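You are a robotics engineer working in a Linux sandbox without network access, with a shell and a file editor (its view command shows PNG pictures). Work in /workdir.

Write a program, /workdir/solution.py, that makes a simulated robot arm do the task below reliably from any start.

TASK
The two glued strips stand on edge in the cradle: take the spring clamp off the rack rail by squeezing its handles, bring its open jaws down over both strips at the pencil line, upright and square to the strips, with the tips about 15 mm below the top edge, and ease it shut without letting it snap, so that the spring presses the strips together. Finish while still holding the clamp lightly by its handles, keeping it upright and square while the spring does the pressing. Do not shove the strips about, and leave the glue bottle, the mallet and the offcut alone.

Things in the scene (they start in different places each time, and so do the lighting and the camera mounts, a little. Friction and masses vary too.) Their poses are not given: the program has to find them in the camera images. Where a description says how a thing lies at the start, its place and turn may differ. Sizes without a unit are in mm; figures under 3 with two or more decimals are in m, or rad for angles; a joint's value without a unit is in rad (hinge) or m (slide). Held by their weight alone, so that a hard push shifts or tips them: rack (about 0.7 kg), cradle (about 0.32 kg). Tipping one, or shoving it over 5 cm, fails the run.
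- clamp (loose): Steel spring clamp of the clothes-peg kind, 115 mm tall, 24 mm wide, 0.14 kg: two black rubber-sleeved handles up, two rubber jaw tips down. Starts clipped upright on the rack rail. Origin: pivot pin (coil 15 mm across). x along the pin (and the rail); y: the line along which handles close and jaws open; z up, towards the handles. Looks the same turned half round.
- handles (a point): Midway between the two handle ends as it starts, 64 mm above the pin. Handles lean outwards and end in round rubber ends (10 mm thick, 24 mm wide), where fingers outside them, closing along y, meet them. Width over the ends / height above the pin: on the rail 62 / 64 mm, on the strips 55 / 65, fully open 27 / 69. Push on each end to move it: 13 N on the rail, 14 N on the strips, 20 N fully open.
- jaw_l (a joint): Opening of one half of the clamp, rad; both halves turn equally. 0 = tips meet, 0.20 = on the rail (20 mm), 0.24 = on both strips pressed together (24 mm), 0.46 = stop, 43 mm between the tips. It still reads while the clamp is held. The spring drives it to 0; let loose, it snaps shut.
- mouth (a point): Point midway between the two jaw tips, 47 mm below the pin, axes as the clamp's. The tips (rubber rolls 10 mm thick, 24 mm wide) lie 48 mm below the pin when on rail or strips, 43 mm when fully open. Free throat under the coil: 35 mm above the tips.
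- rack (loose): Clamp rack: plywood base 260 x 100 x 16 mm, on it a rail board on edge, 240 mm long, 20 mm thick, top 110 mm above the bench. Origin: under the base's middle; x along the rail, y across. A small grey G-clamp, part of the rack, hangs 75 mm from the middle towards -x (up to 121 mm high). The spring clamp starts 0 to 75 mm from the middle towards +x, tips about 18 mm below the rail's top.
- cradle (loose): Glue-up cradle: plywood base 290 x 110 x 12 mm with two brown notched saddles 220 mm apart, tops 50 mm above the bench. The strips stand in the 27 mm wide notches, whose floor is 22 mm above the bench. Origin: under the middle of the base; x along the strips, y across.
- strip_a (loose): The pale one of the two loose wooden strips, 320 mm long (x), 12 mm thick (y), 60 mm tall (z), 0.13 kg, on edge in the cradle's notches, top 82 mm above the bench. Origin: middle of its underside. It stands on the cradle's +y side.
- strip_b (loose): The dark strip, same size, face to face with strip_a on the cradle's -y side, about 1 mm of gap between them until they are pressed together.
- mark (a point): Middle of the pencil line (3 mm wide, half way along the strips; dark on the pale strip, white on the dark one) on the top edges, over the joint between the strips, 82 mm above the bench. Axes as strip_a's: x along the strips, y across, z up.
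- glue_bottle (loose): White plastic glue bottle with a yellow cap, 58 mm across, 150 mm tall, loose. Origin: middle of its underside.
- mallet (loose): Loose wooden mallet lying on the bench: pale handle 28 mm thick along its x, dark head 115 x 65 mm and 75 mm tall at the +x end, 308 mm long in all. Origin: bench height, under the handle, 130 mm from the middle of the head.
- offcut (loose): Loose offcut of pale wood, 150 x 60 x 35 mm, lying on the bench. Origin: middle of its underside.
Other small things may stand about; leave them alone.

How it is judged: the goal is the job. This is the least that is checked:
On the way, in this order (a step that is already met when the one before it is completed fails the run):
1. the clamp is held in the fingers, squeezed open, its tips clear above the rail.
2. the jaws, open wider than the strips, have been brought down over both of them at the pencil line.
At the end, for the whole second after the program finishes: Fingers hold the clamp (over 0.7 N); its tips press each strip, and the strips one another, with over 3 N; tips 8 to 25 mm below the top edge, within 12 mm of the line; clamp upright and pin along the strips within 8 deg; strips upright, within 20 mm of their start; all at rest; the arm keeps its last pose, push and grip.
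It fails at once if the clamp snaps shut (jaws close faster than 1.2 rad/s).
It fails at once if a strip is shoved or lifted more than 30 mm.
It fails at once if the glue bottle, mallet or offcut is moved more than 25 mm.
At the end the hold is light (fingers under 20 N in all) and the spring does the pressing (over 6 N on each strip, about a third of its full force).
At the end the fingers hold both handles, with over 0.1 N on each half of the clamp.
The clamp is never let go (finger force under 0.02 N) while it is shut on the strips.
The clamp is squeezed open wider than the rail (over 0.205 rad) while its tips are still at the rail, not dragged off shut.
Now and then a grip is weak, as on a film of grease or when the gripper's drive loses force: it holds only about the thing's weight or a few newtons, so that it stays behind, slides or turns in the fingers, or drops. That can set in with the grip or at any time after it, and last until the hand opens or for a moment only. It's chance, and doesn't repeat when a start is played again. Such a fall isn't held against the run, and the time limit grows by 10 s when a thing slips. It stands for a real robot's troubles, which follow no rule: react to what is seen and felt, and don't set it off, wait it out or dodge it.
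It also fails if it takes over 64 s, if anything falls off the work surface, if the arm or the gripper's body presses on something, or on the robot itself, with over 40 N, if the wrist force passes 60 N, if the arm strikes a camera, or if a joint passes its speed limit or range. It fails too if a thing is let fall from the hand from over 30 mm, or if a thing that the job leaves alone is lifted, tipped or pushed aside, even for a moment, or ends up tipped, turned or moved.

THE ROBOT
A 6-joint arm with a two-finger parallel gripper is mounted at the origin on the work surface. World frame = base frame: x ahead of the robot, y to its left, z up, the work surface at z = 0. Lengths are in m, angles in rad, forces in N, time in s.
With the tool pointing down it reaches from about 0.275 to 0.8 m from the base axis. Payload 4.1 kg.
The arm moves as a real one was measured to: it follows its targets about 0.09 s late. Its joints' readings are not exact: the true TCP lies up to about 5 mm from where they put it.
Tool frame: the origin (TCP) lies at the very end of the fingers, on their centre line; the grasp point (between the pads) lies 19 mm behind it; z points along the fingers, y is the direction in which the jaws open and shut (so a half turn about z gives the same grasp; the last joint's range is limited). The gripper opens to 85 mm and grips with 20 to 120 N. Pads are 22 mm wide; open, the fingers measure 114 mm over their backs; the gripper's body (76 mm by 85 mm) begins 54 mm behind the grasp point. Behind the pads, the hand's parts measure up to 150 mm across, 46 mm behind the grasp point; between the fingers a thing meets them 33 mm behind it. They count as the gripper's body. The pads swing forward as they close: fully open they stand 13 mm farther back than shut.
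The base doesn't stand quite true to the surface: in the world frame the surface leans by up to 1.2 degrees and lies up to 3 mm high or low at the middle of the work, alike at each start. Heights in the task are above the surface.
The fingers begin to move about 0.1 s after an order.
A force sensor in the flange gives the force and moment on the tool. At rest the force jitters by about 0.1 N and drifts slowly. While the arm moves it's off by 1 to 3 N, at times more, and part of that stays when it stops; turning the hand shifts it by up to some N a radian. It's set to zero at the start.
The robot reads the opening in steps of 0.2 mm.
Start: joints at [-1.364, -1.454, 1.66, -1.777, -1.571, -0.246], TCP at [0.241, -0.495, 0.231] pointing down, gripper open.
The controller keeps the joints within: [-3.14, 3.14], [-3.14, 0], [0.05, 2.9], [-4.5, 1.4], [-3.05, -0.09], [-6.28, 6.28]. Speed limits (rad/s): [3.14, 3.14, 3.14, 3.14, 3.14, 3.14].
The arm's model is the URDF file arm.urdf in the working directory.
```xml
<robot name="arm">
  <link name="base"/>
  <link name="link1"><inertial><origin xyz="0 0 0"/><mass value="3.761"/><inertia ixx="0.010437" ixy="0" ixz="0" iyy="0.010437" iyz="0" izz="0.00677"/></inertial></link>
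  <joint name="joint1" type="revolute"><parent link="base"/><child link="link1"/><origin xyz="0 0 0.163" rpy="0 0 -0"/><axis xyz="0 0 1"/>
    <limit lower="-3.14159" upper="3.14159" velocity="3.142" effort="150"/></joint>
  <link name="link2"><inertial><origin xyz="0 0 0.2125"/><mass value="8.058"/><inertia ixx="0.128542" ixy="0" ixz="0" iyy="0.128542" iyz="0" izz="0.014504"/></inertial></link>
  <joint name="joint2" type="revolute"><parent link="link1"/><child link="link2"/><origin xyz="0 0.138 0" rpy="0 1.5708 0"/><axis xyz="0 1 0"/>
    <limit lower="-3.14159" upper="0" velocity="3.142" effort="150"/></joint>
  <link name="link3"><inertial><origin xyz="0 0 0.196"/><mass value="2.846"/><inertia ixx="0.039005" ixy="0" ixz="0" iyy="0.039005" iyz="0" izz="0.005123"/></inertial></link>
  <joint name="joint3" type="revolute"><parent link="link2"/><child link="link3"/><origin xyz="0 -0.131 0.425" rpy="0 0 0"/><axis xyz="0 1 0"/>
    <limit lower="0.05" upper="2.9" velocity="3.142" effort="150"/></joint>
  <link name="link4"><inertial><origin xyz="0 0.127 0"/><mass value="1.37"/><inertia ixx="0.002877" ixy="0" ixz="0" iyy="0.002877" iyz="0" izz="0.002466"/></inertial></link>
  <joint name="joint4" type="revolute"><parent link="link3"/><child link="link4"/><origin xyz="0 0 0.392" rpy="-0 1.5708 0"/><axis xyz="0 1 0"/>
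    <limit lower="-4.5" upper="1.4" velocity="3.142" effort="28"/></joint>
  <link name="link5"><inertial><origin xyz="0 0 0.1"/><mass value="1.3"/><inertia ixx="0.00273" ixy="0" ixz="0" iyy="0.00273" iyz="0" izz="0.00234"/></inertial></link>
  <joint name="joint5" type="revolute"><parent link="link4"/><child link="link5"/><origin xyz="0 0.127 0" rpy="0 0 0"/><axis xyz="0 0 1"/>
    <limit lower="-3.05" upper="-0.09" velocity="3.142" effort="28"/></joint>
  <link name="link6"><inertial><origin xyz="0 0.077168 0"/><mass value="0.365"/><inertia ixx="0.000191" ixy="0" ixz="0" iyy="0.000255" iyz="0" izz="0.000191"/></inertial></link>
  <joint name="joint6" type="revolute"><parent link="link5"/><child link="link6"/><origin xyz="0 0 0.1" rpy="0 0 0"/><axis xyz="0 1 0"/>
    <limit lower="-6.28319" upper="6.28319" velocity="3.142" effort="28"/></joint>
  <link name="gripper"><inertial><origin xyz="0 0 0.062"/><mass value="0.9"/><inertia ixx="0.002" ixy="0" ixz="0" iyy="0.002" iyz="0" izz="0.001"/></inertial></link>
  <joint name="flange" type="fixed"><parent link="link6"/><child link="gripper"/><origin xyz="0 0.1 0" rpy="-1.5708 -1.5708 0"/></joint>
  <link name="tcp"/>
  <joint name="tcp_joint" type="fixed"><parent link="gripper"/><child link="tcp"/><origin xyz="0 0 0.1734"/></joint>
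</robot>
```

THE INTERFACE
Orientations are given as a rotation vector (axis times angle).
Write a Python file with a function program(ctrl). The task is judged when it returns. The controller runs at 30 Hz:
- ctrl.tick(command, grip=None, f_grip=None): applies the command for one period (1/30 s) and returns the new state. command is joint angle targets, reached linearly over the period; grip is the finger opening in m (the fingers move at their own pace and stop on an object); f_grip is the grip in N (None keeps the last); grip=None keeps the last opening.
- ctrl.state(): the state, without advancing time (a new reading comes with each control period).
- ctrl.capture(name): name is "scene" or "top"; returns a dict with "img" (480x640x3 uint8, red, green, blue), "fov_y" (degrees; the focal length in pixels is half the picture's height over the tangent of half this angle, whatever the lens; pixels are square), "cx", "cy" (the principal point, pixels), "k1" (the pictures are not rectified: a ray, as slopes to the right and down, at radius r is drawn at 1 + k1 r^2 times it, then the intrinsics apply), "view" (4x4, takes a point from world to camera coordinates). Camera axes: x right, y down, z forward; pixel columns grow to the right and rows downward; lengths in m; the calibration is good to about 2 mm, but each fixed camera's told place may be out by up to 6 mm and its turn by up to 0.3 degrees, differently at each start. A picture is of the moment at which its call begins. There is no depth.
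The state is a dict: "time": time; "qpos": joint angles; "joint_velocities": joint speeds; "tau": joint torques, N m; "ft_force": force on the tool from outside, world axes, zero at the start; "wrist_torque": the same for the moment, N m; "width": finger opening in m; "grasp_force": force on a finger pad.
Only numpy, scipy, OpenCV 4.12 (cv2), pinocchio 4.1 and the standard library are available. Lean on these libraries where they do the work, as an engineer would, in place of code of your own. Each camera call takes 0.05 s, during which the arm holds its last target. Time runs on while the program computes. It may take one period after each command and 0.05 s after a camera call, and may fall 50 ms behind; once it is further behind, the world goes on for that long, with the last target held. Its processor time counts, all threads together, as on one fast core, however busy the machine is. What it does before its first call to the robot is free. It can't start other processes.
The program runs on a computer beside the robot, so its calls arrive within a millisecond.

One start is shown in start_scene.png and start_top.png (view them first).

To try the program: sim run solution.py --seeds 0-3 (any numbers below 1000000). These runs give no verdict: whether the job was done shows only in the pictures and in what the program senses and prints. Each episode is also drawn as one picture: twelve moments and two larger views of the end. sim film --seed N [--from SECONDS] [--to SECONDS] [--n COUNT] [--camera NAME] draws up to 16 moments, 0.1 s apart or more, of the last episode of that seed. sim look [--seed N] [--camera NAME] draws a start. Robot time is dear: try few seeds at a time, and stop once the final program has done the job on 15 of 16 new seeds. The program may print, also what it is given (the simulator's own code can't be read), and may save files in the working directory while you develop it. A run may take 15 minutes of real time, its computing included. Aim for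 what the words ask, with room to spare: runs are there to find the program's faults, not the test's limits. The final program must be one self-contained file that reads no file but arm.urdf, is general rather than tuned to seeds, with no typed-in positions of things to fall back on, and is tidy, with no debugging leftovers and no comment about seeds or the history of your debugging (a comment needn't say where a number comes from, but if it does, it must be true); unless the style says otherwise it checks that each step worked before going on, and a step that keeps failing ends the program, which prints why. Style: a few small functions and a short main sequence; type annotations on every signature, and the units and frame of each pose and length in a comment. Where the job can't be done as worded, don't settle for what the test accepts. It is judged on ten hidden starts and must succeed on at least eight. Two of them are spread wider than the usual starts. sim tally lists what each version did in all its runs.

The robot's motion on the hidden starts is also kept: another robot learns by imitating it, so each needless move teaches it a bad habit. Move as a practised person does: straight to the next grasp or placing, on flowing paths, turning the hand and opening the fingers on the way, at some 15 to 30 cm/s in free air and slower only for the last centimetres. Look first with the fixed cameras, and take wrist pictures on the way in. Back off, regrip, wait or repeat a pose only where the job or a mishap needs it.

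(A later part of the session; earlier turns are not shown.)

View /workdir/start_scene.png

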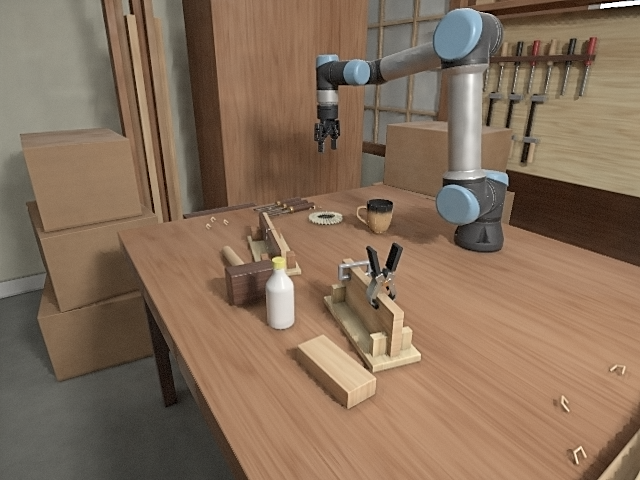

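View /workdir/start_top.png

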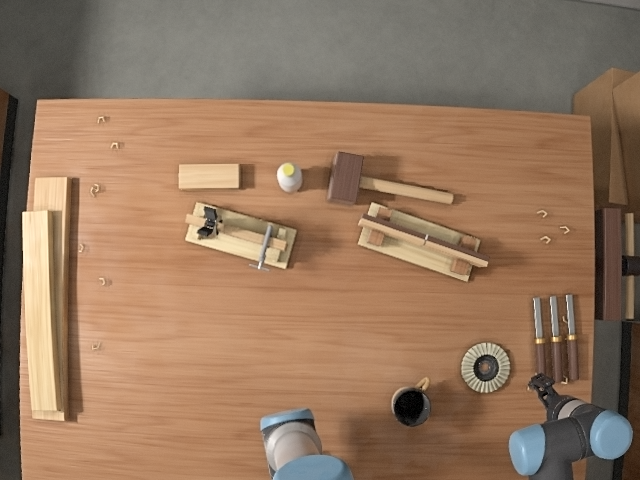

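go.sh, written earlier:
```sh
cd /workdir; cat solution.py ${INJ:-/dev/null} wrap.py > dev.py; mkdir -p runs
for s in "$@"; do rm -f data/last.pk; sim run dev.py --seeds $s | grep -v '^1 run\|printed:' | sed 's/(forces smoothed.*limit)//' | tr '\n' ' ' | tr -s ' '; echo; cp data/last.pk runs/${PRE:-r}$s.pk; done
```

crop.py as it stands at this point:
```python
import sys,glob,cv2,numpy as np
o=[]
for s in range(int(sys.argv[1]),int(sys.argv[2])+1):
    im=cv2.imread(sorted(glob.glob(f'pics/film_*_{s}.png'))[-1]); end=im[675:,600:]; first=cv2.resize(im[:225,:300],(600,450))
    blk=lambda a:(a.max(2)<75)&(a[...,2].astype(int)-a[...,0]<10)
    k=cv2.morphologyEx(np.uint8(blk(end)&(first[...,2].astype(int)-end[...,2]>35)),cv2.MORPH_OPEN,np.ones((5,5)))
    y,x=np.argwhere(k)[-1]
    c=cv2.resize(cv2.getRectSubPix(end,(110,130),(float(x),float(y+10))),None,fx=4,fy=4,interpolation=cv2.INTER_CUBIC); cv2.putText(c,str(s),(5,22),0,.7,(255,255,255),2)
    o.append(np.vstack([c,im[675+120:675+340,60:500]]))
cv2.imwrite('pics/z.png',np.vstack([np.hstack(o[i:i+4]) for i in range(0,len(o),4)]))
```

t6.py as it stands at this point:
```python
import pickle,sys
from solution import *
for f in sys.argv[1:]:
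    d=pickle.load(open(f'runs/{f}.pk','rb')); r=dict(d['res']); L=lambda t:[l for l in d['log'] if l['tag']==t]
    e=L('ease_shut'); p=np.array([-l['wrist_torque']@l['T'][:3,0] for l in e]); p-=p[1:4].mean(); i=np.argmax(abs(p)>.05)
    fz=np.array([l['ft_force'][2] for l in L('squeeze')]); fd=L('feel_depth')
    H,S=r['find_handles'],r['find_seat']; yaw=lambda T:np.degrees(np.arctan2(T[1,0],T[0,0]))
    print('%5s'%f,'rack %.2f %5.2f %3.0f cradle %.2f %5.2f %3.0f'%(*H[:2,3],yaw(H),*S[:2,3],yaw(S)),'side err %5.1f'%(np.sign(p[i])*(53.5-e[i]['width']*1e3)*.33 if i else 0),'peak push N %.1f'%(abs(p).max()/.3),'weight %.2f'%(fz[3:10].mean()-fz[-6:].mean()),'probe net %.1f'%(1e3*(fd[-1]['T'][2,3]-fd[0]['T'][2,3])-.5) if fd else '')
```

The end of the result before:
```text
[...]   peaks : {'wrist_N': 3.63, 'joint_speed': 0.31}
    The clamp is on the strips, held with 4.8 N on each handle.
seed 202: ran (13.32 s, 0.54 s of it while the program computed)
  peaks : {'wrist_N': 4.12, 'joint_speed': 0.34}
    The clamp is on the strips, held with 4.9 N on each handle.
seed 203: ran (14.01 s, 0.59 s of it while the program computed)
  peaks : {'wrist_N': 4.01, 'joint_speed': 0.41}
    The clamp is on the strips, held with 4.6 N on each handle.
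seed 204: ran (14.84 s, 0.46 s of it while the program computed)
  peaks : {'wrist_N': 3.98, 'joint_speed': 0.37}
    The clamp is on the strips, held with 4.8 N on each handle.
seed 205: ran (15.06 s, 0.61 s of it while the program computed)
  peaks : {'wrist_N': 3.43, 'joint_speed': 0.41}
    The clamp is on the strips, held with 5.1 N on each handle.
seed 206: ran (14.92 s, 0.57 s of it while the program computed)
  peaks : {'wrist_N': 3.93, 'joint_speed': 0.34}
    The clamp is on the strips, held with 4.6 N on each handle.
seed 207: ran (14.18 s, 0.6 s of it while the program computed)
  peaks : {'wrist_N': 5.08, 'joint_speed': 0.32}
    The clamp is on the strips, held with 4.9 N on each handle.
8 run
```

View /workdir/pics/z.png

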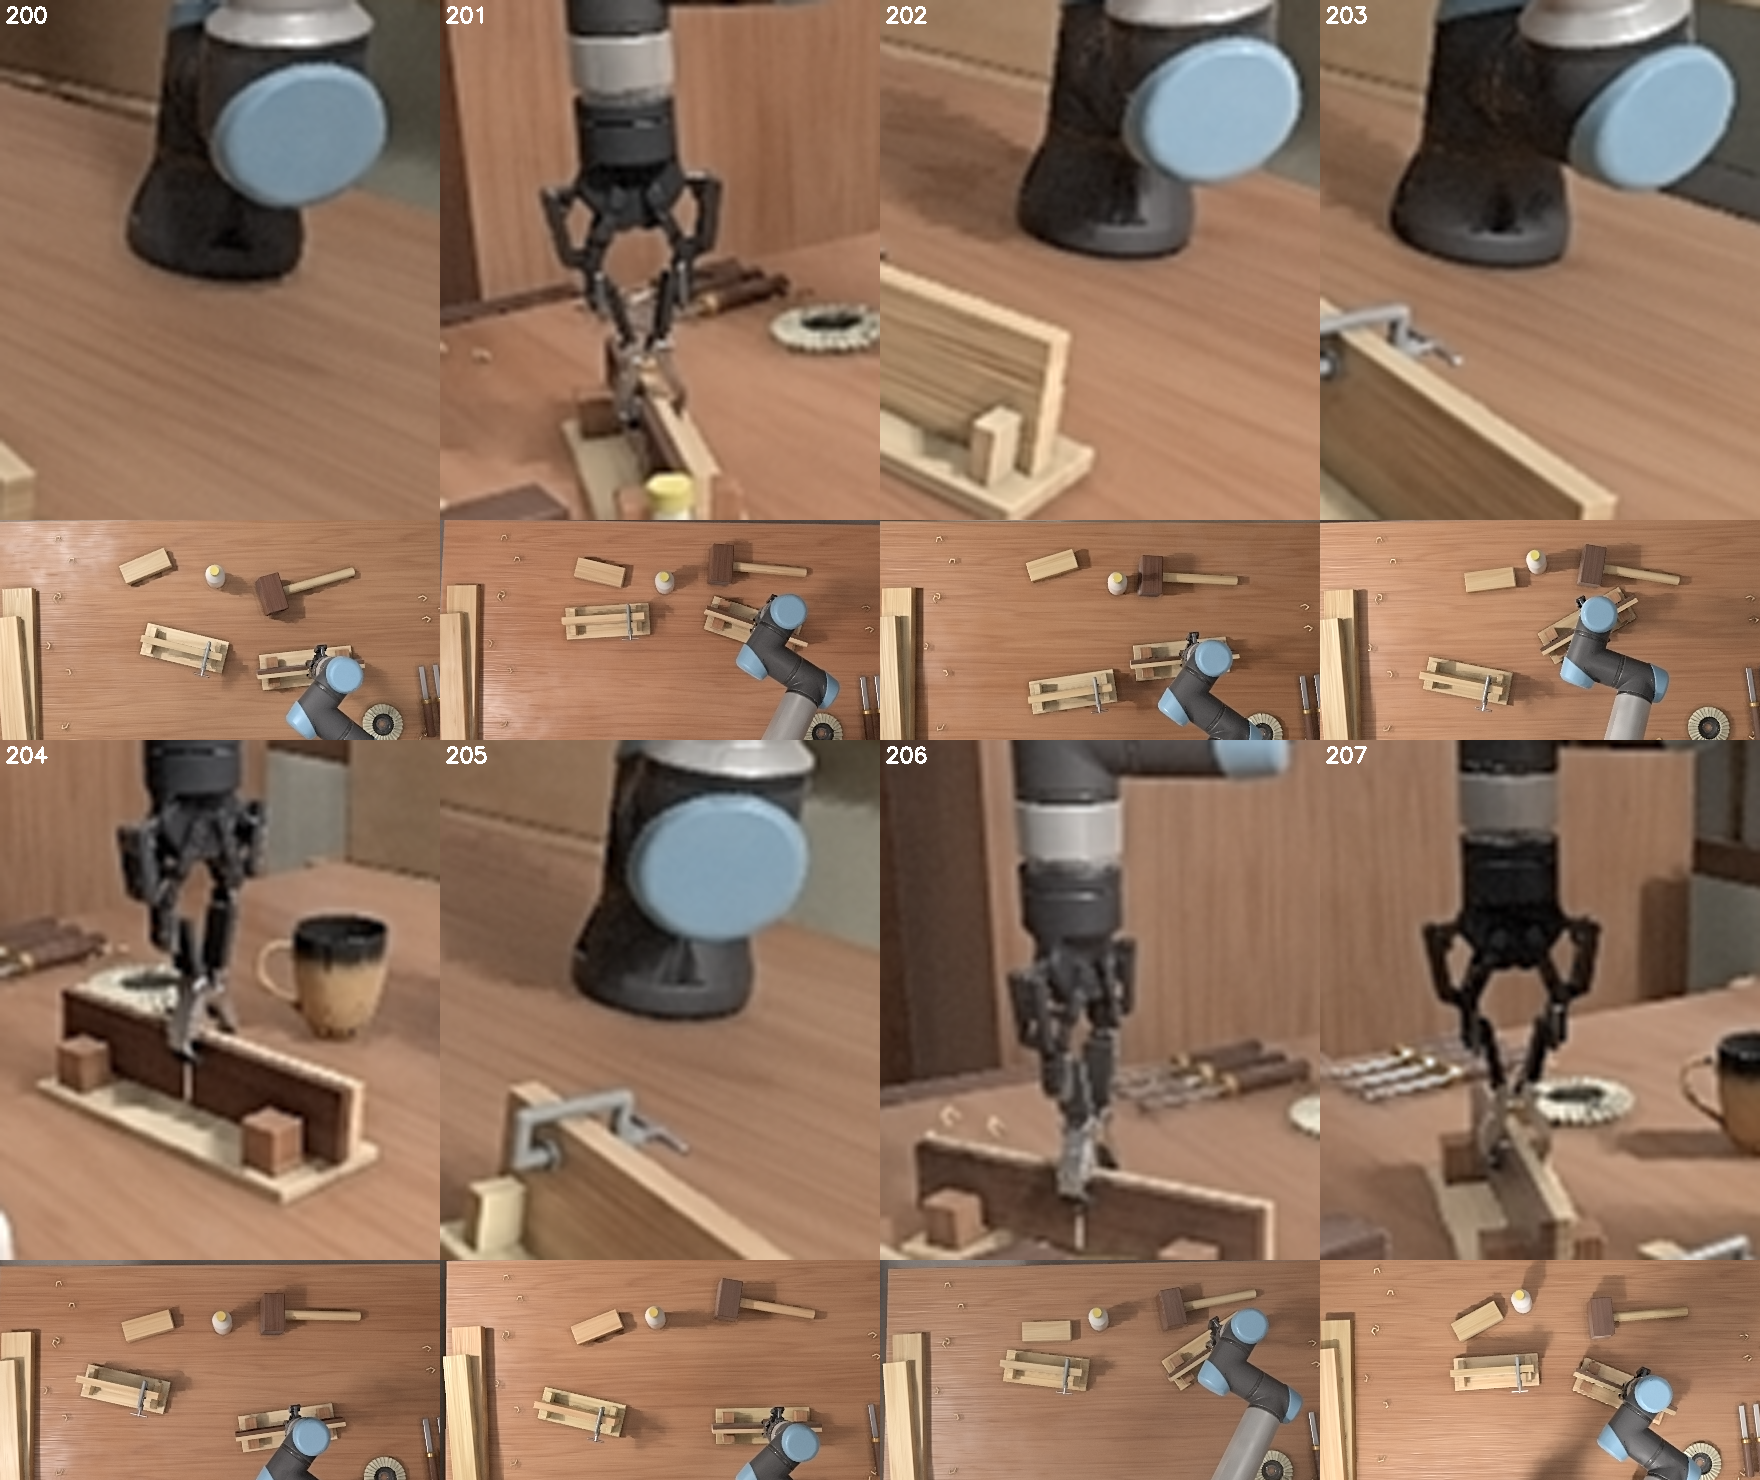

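```bash
cd /workdir; sed -i 's/    y,x=np.argwhere(k)\[-1\]/    k[:250,385:]=0; y,x=np.argwhere(k)[-1]/; s/o.append(np.vstack.*/o.append(c)/; s/y+10/y+25/' crop.py
sim run solution.py --seeds 208-215 | grep -v 'printed:\|drawn' | sed 's/(forces smoothed.*limit)//'; python3 crop.py 200 207; cp pics/z.png pics/za.png; python3 crop.py 208 215; sim tally
```

View /workdir/pics/za.png

View /workdir/pics/z.png

```text
seed 208: ran (15.87 s, 0.56 s of it while the program computed)
  peaks : {'wrist_N': 14.97, 'joint_speed': 0.35}
    The clamp may have slid in the fingers: feeling for the depth.
    The clamp is on the strips, held with 4.7 N on each handle.
seed 209: ran (12.72 s, 0.53 s of it while the program computed)
  peaks : {'wrist_N': 4.25, 'joint_speed': 0.39}
    The clamp is on the strips, held with 4.9 N on each handle.
seed 210: ran (12.3 s, 0.55 s of it while the program computed)
  peaks : {'wrist_N': 3.98, 'joint_speed': 0.3}
    The clamp is on the strips, held with 5.2 N on each handle.
seed 211: ran (14.76 s, 0.54 s of it while the program computed)
  peaks : {'wrist_N': 4.95, 'joint_speed': 0.33}
    The clamp is on the strips, held with 4.8 N on each handle.
seed 212: ran (12.5 s, 0.55 s of it while the program computed)
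  peaks : {'wrist_N': 3.57, 'joint_speed': 0.29}
    The clamp is on the strips, held with 4.6 N on each handle.
seed 213: ran (12.37 s, 0.55 s of it while the program computed)
  peaks : {'wrist_N': 4.84, 'joint_speed': 0.35}
    The clamp is on the strips, held with 4.6 N on each handle.
seed 214: ran (13.96 s, 0.57 s of it while the program computed)
  peaks : {'wrist_N': 4.05, 'joint_speed': 0.32}
    The clamp is on the strips, held with 5.0 N on each handle.
seed 215: ran (14.69 s, 0.57 s of it while the program computed)
  peaks : {'wrist_N': 4.06, 'joint_speed': 0.3}
    The clamp is on the strips, held with 4.8 N on each handle.
8 run
versions 1-1: 16 runs
version 2, exp.py: 1 runs, on seeds 3; peak wrist force 5 N, highest fall 0 mm, largest shift of a thing to be left alone 2 mm
version 3, dev.py: 6 runs, on seeds 0-2,4,6,8; peak wrist force 3 N, highest fall 0 mm, largest shift of a thing to be left alone 3 mm
version 4, dev.py: 9 runs, on seeds 5,7,9-15; peak wrist force 3 N, highest fall 0 mm, largest shift of a thing to be left alone 4 mm
version 5, dev.py: 1 runs, on seeds 3; peak wrist force 4 N, highest fall 0 mm, largest shift of a thing to be left alone 7 mm
version 6, dev.py: 1 runs, on seeds 7; peak wrist force 23 N, highest fall 0 mm, largest shift of a thing to be left alone 6 mm
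version 7, dev.py: 1 runs, on seeds 13; peak wrist force 12 N, highest fall 0 mm, largest shift of a thing to be left alone 2 mm
version 8, dev.py: 1 runs, on seeds 14; peak wrist force 11 N, highest fall 0 mm, largest shift of a thing to be left alone 1 mm
version 9, dev.py: 1 runs, on seeds 9; peak wrist force 13 N, highest fall 0 mm, largest shift of a thing to be left alone 1 mm
version 10, dev.py: 1 runs, on seeds 12; peak wrist force 6 N, highest fall 0 mm, largest shift of a thing to be left alone 2 mm
version 11, dev.py: 1 runs, on seeds 12; peak wrist force 13 N, highest fall 0 mm, largest shift of a thing to be left alone 2 mm
version 12, dev.py: 3 runs, on seeds 100-102; peak wrist force 12 N, highest fall 0 mm, largest shift of a thing to be left alone 5 mm
version 13, solution.py as it stands: 16 runs, on seeds 200-215; peak wrist force 15 N, highest fall 0 mm, largest shift of a thing to be left alone 4 mm
Traceback (most recent call last):
  File "/workdir/crop.py", line 7, in <module>
    k[:250,385:]=0; y,x=np.argwhere(k)[-1]
                        ~~~~~~~~~~~~~~^^^^
IndexError: index -1 is out of bounds for axis 0 with size 0
```

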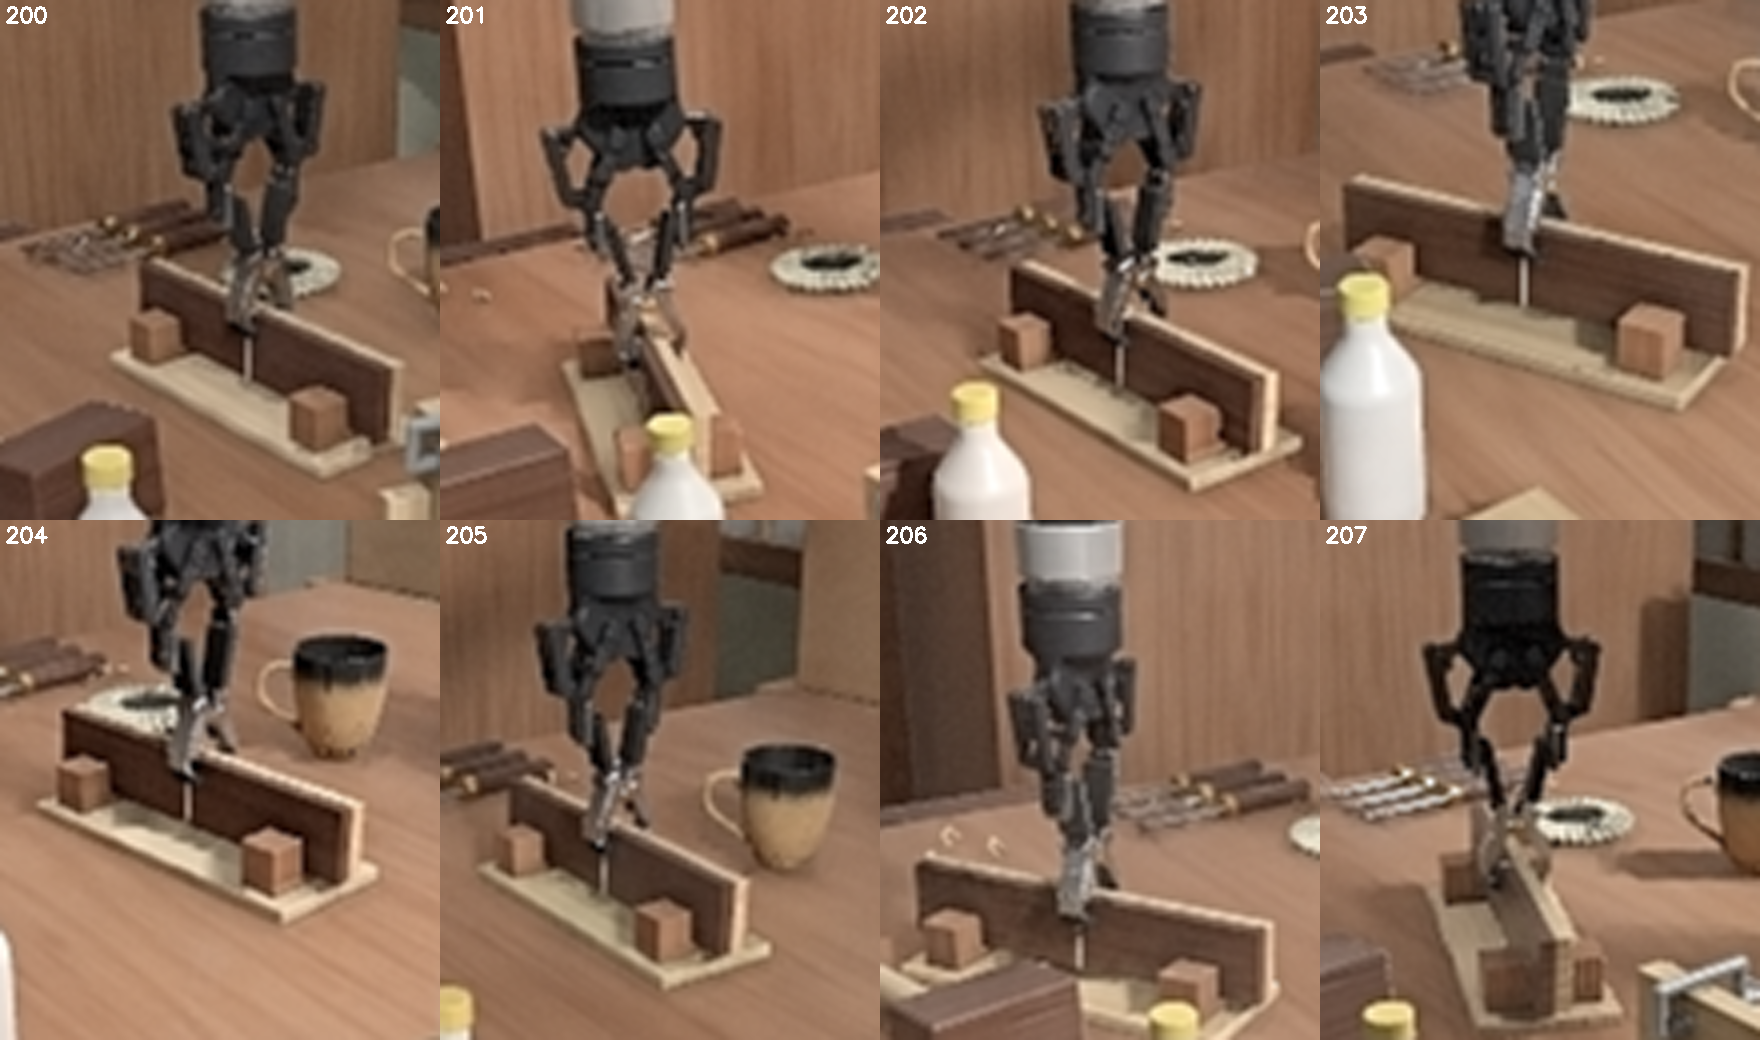

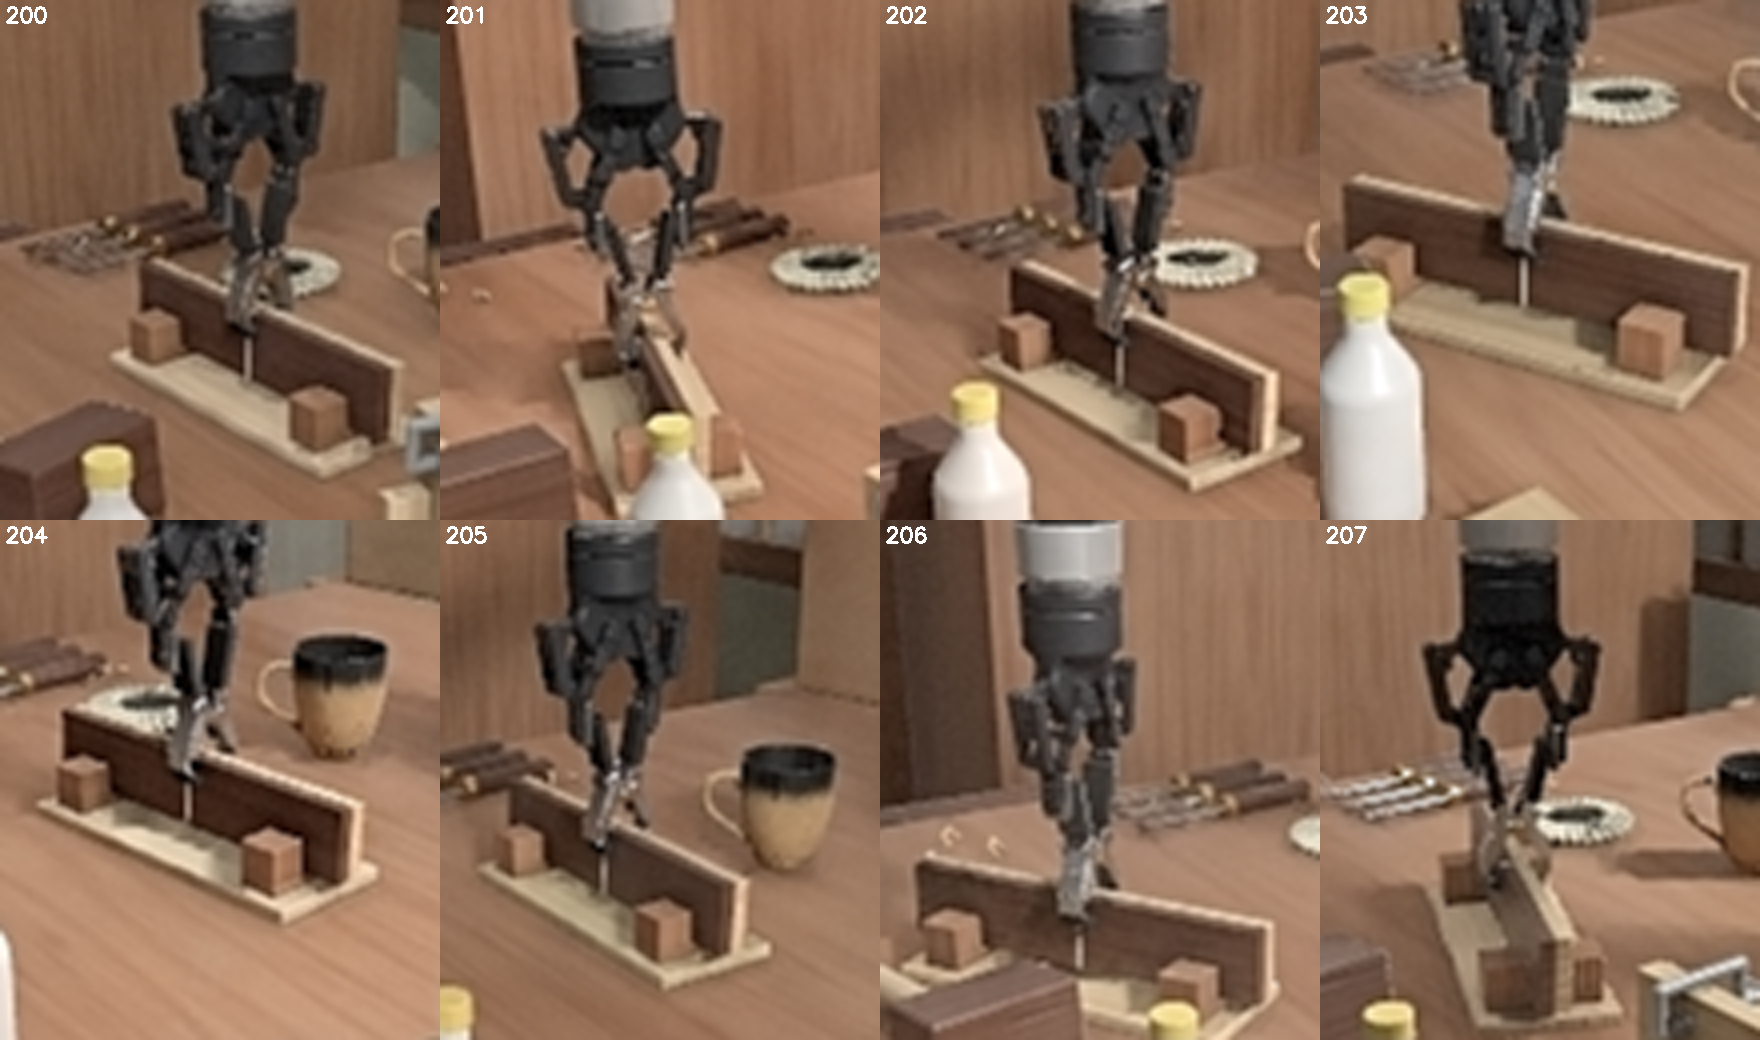

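```bash
cd /workdir; python3 - <<'E'
import glob,cv2,numpy as np,pickle
o=[]
for s in range(208,216):
    im=cv2.imread(sorted(glob.glob(f'pics/film_*_{s}.png'))[-1])[675:,600:]
    c=cv2.resize(im[150:360,200:490],None,fx=2.3,fy=2.3,interpolation=cv2.INTER_CUBIC); cv2.putText(c,str(s),(5,22),0,.7,(255,255,255),2); o.append(c)
o.append(o[0]*0); cv2.imwrite('pics/z.png',np.vstack([np.hstack(o[i:i+3]) for i in(0,3,6)]))
o=[]
for f in('a3','r100','r15','r2'):
    t=[c['img'] for n,i,c in pickle.load(open(f'runs/{f}.pk','rb'))['pics'] if n=='top']
    h=[np.log(a.mean(2)+10) for a in(t[0],t[-1])]; d=h[1]-h[0]; d-=cv2.GaussianBlur(d,(0,0),3)
    im=t[0][...,::-1]*.45; im[...,1]+=np.clip(abs(d)-.04,0,1)*900
    o.append(cv2.resize(np.uint8(im.clip(0,255))[90:380,100:560],None,fx=2,fy=2))
cv2.imwrite('pics/za.png',np.vstack([np.hstack(o[:2]),np.hstack(o[2:])]))
import ast
for n in ast.walk(ast.parse(open('solution.py').read())):
    if isinstance(n,ast.FunctionDef): assert n.returns and all(a.annotation or a.arg=='self' for a in n.args.args),n.name
E
grep -n -i 'seed\|pickle\|debug' solution.py; sim film --seed 208 --from 5 --to 13 --n 8
```

View /workdir/pics/z.png

View /workdir/pics/za.png

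```text
picture: /workdir/pics/part_0_208.png
```

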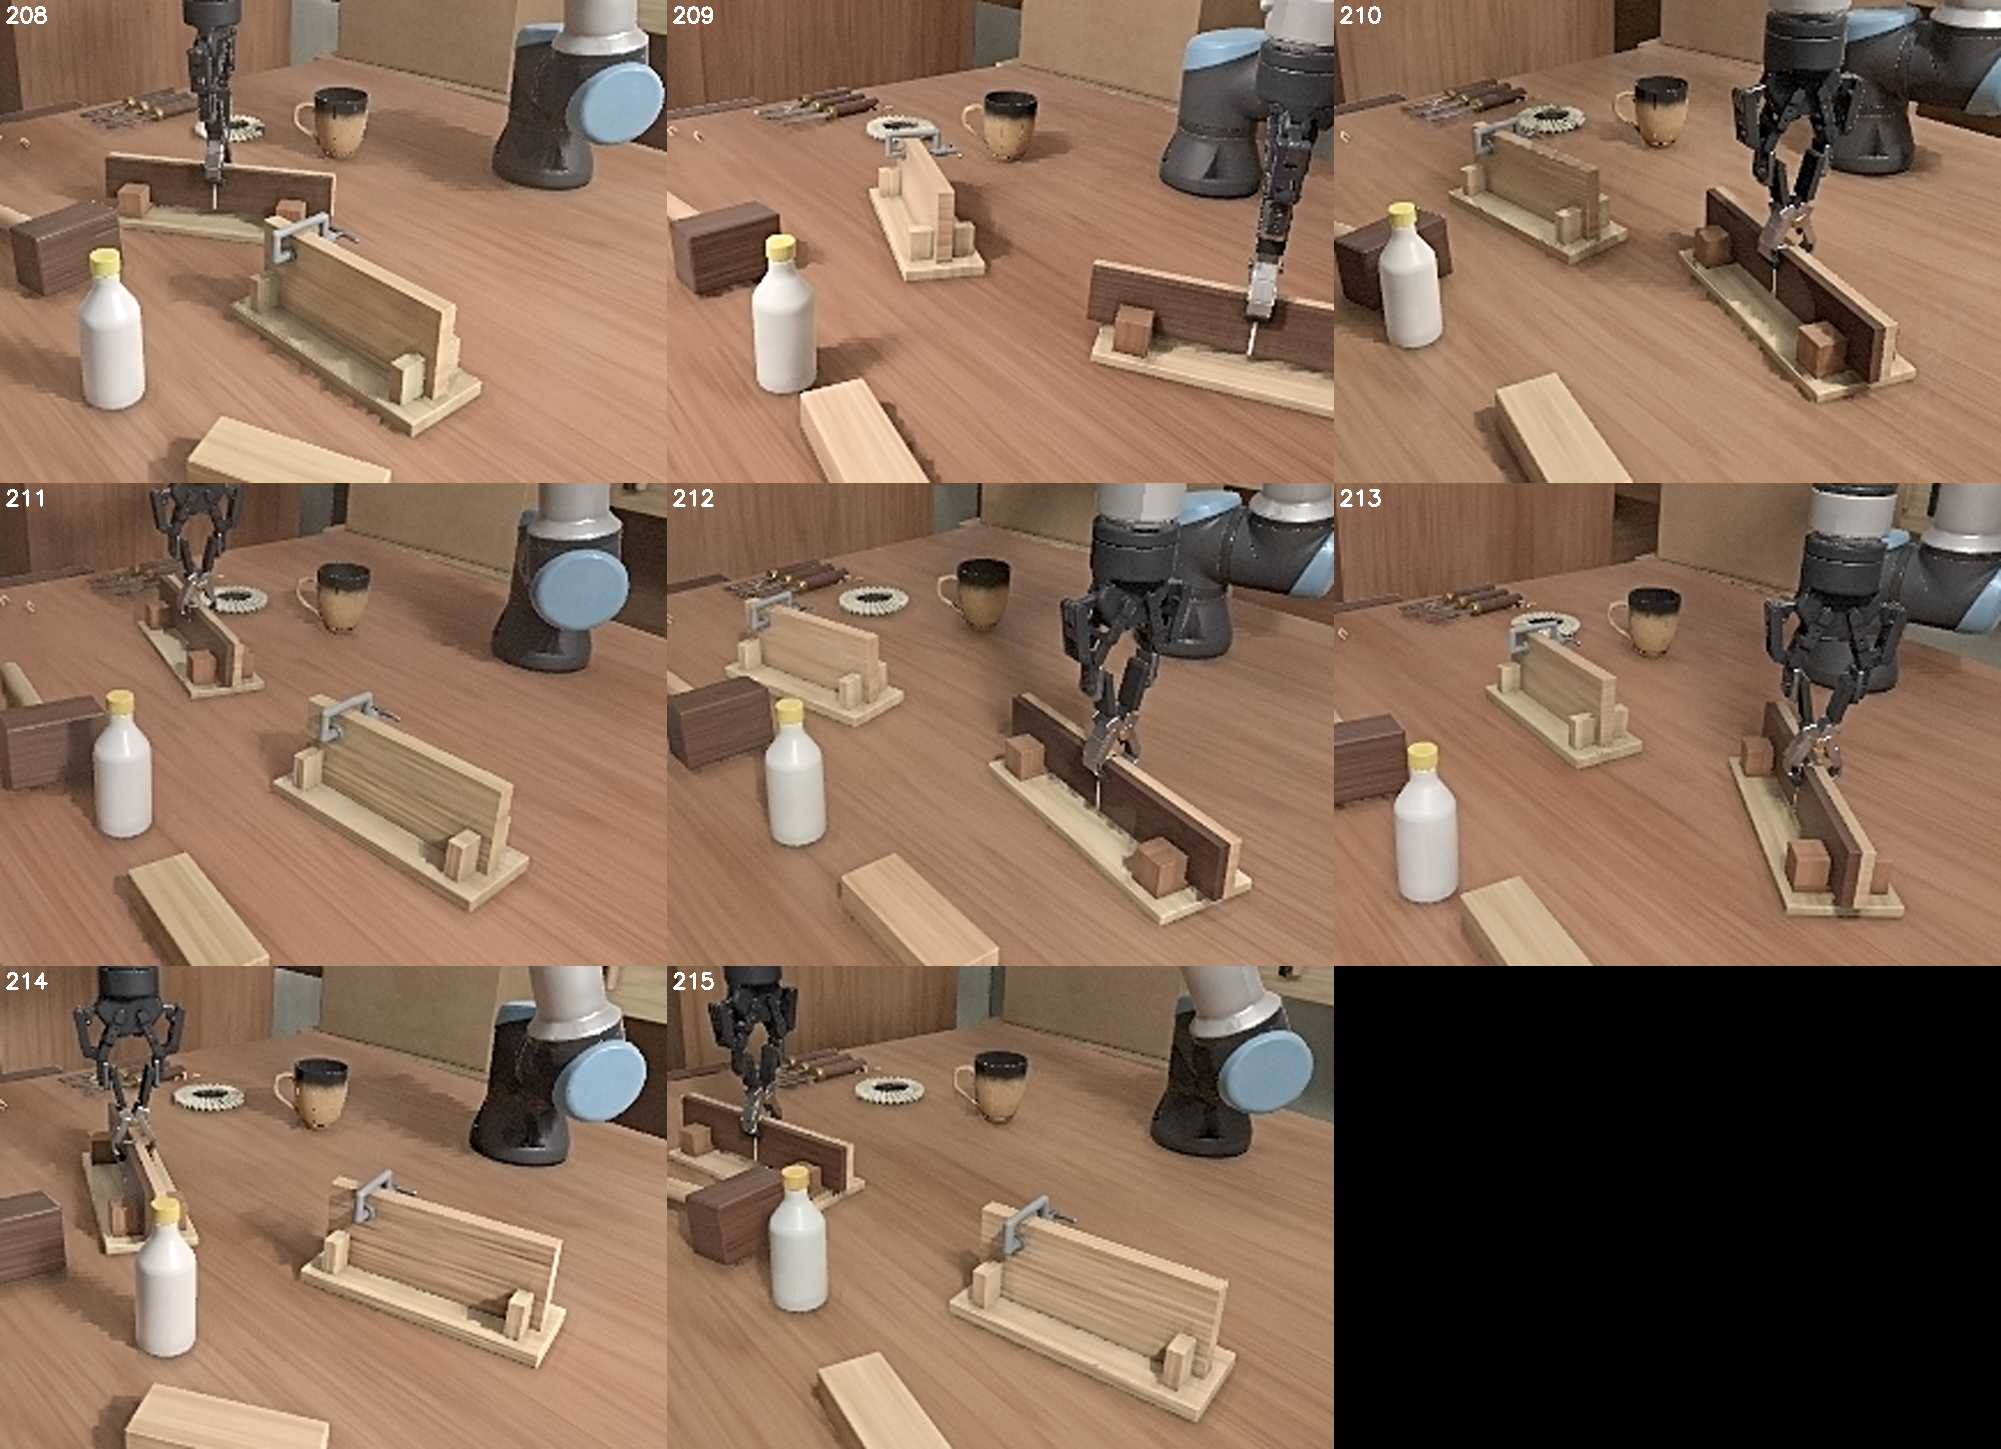

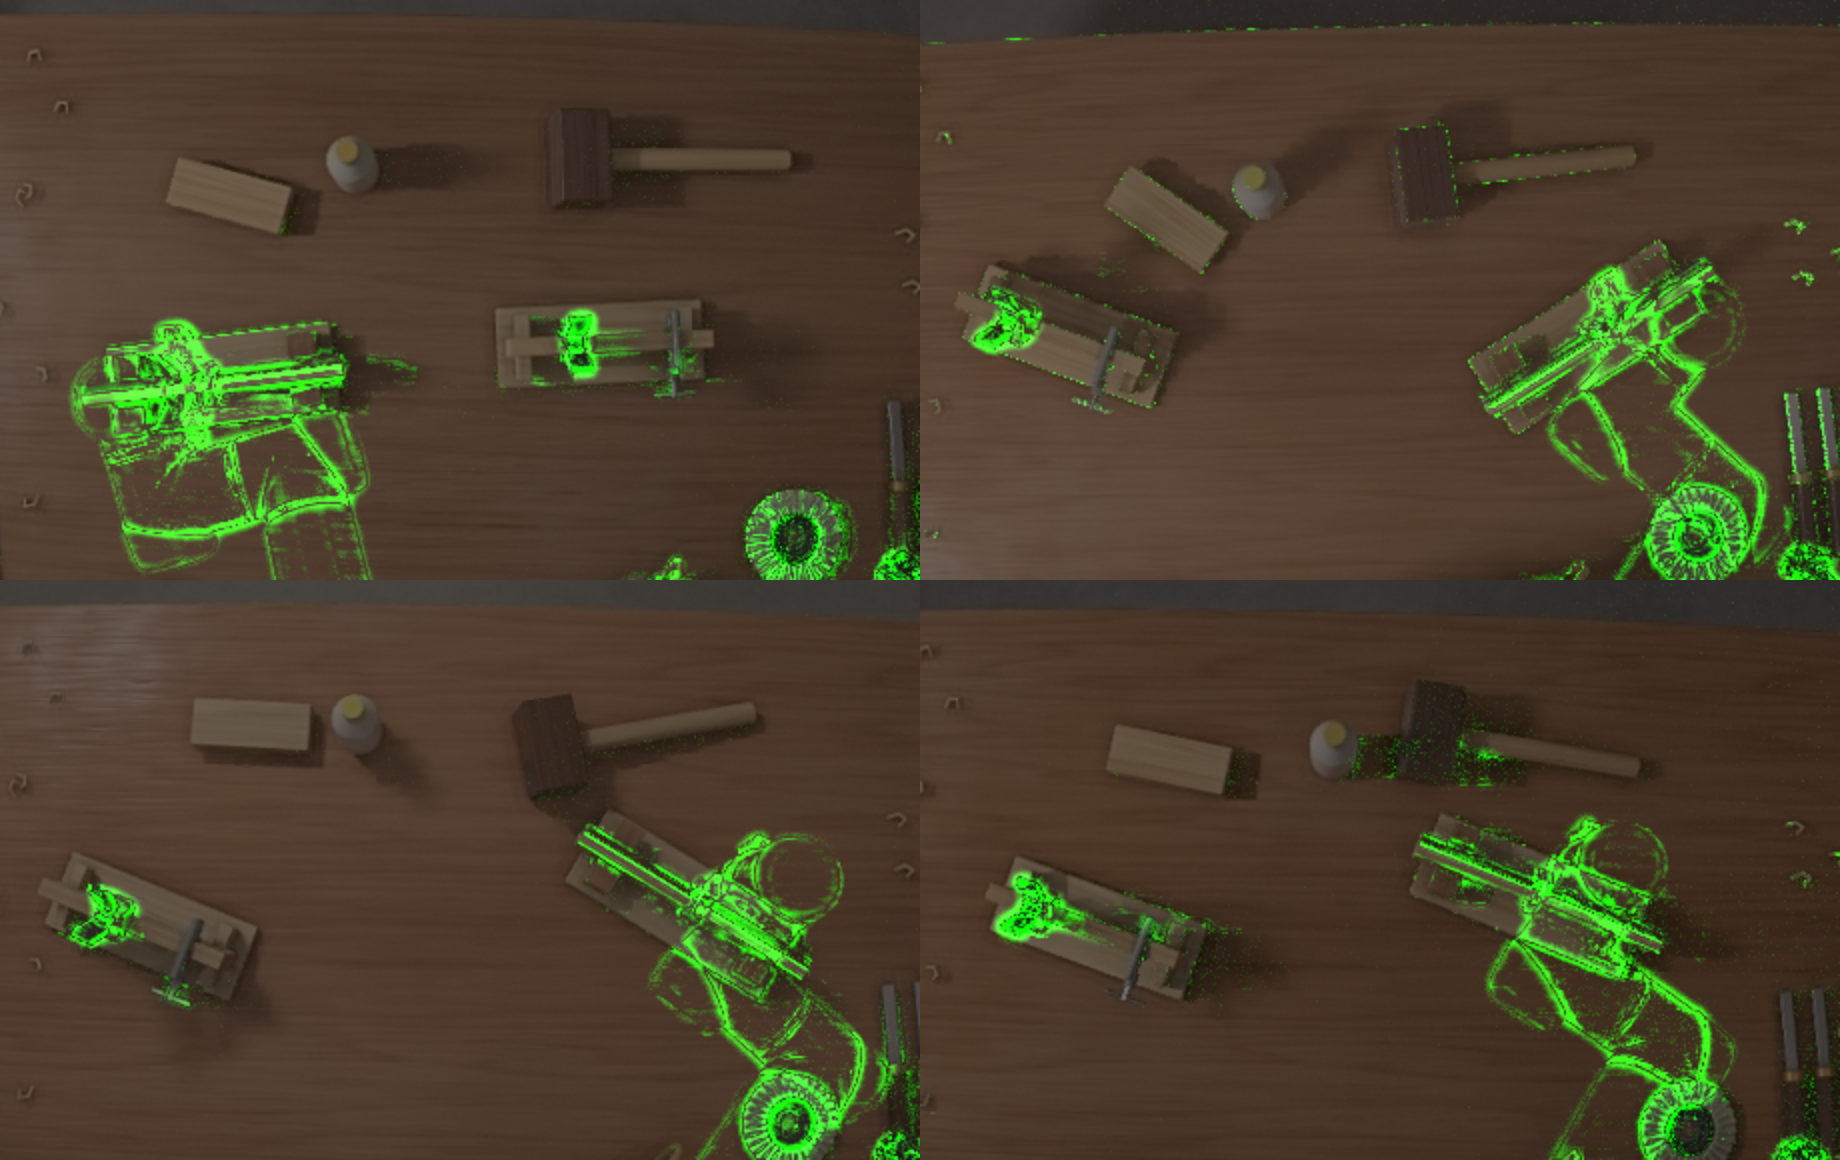

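```bash
cd /workdir; mkdir -p dev; for f in *.py go.sh data runs; do [ "$f" != solution.py ] && mv "$f" dev/; done; rm -rf __pycache__; ls; sim tally | tail -1
```

```text
arm.urdf
dev
pics
solution.py
start_scene.png
start_top.png
version 13, solution.py as it stands: 16 runs, on seeds 200-215; peak wrist force 15 N, highest fall 0 mm, largest shift of a thing to be left alone 4 mm
```

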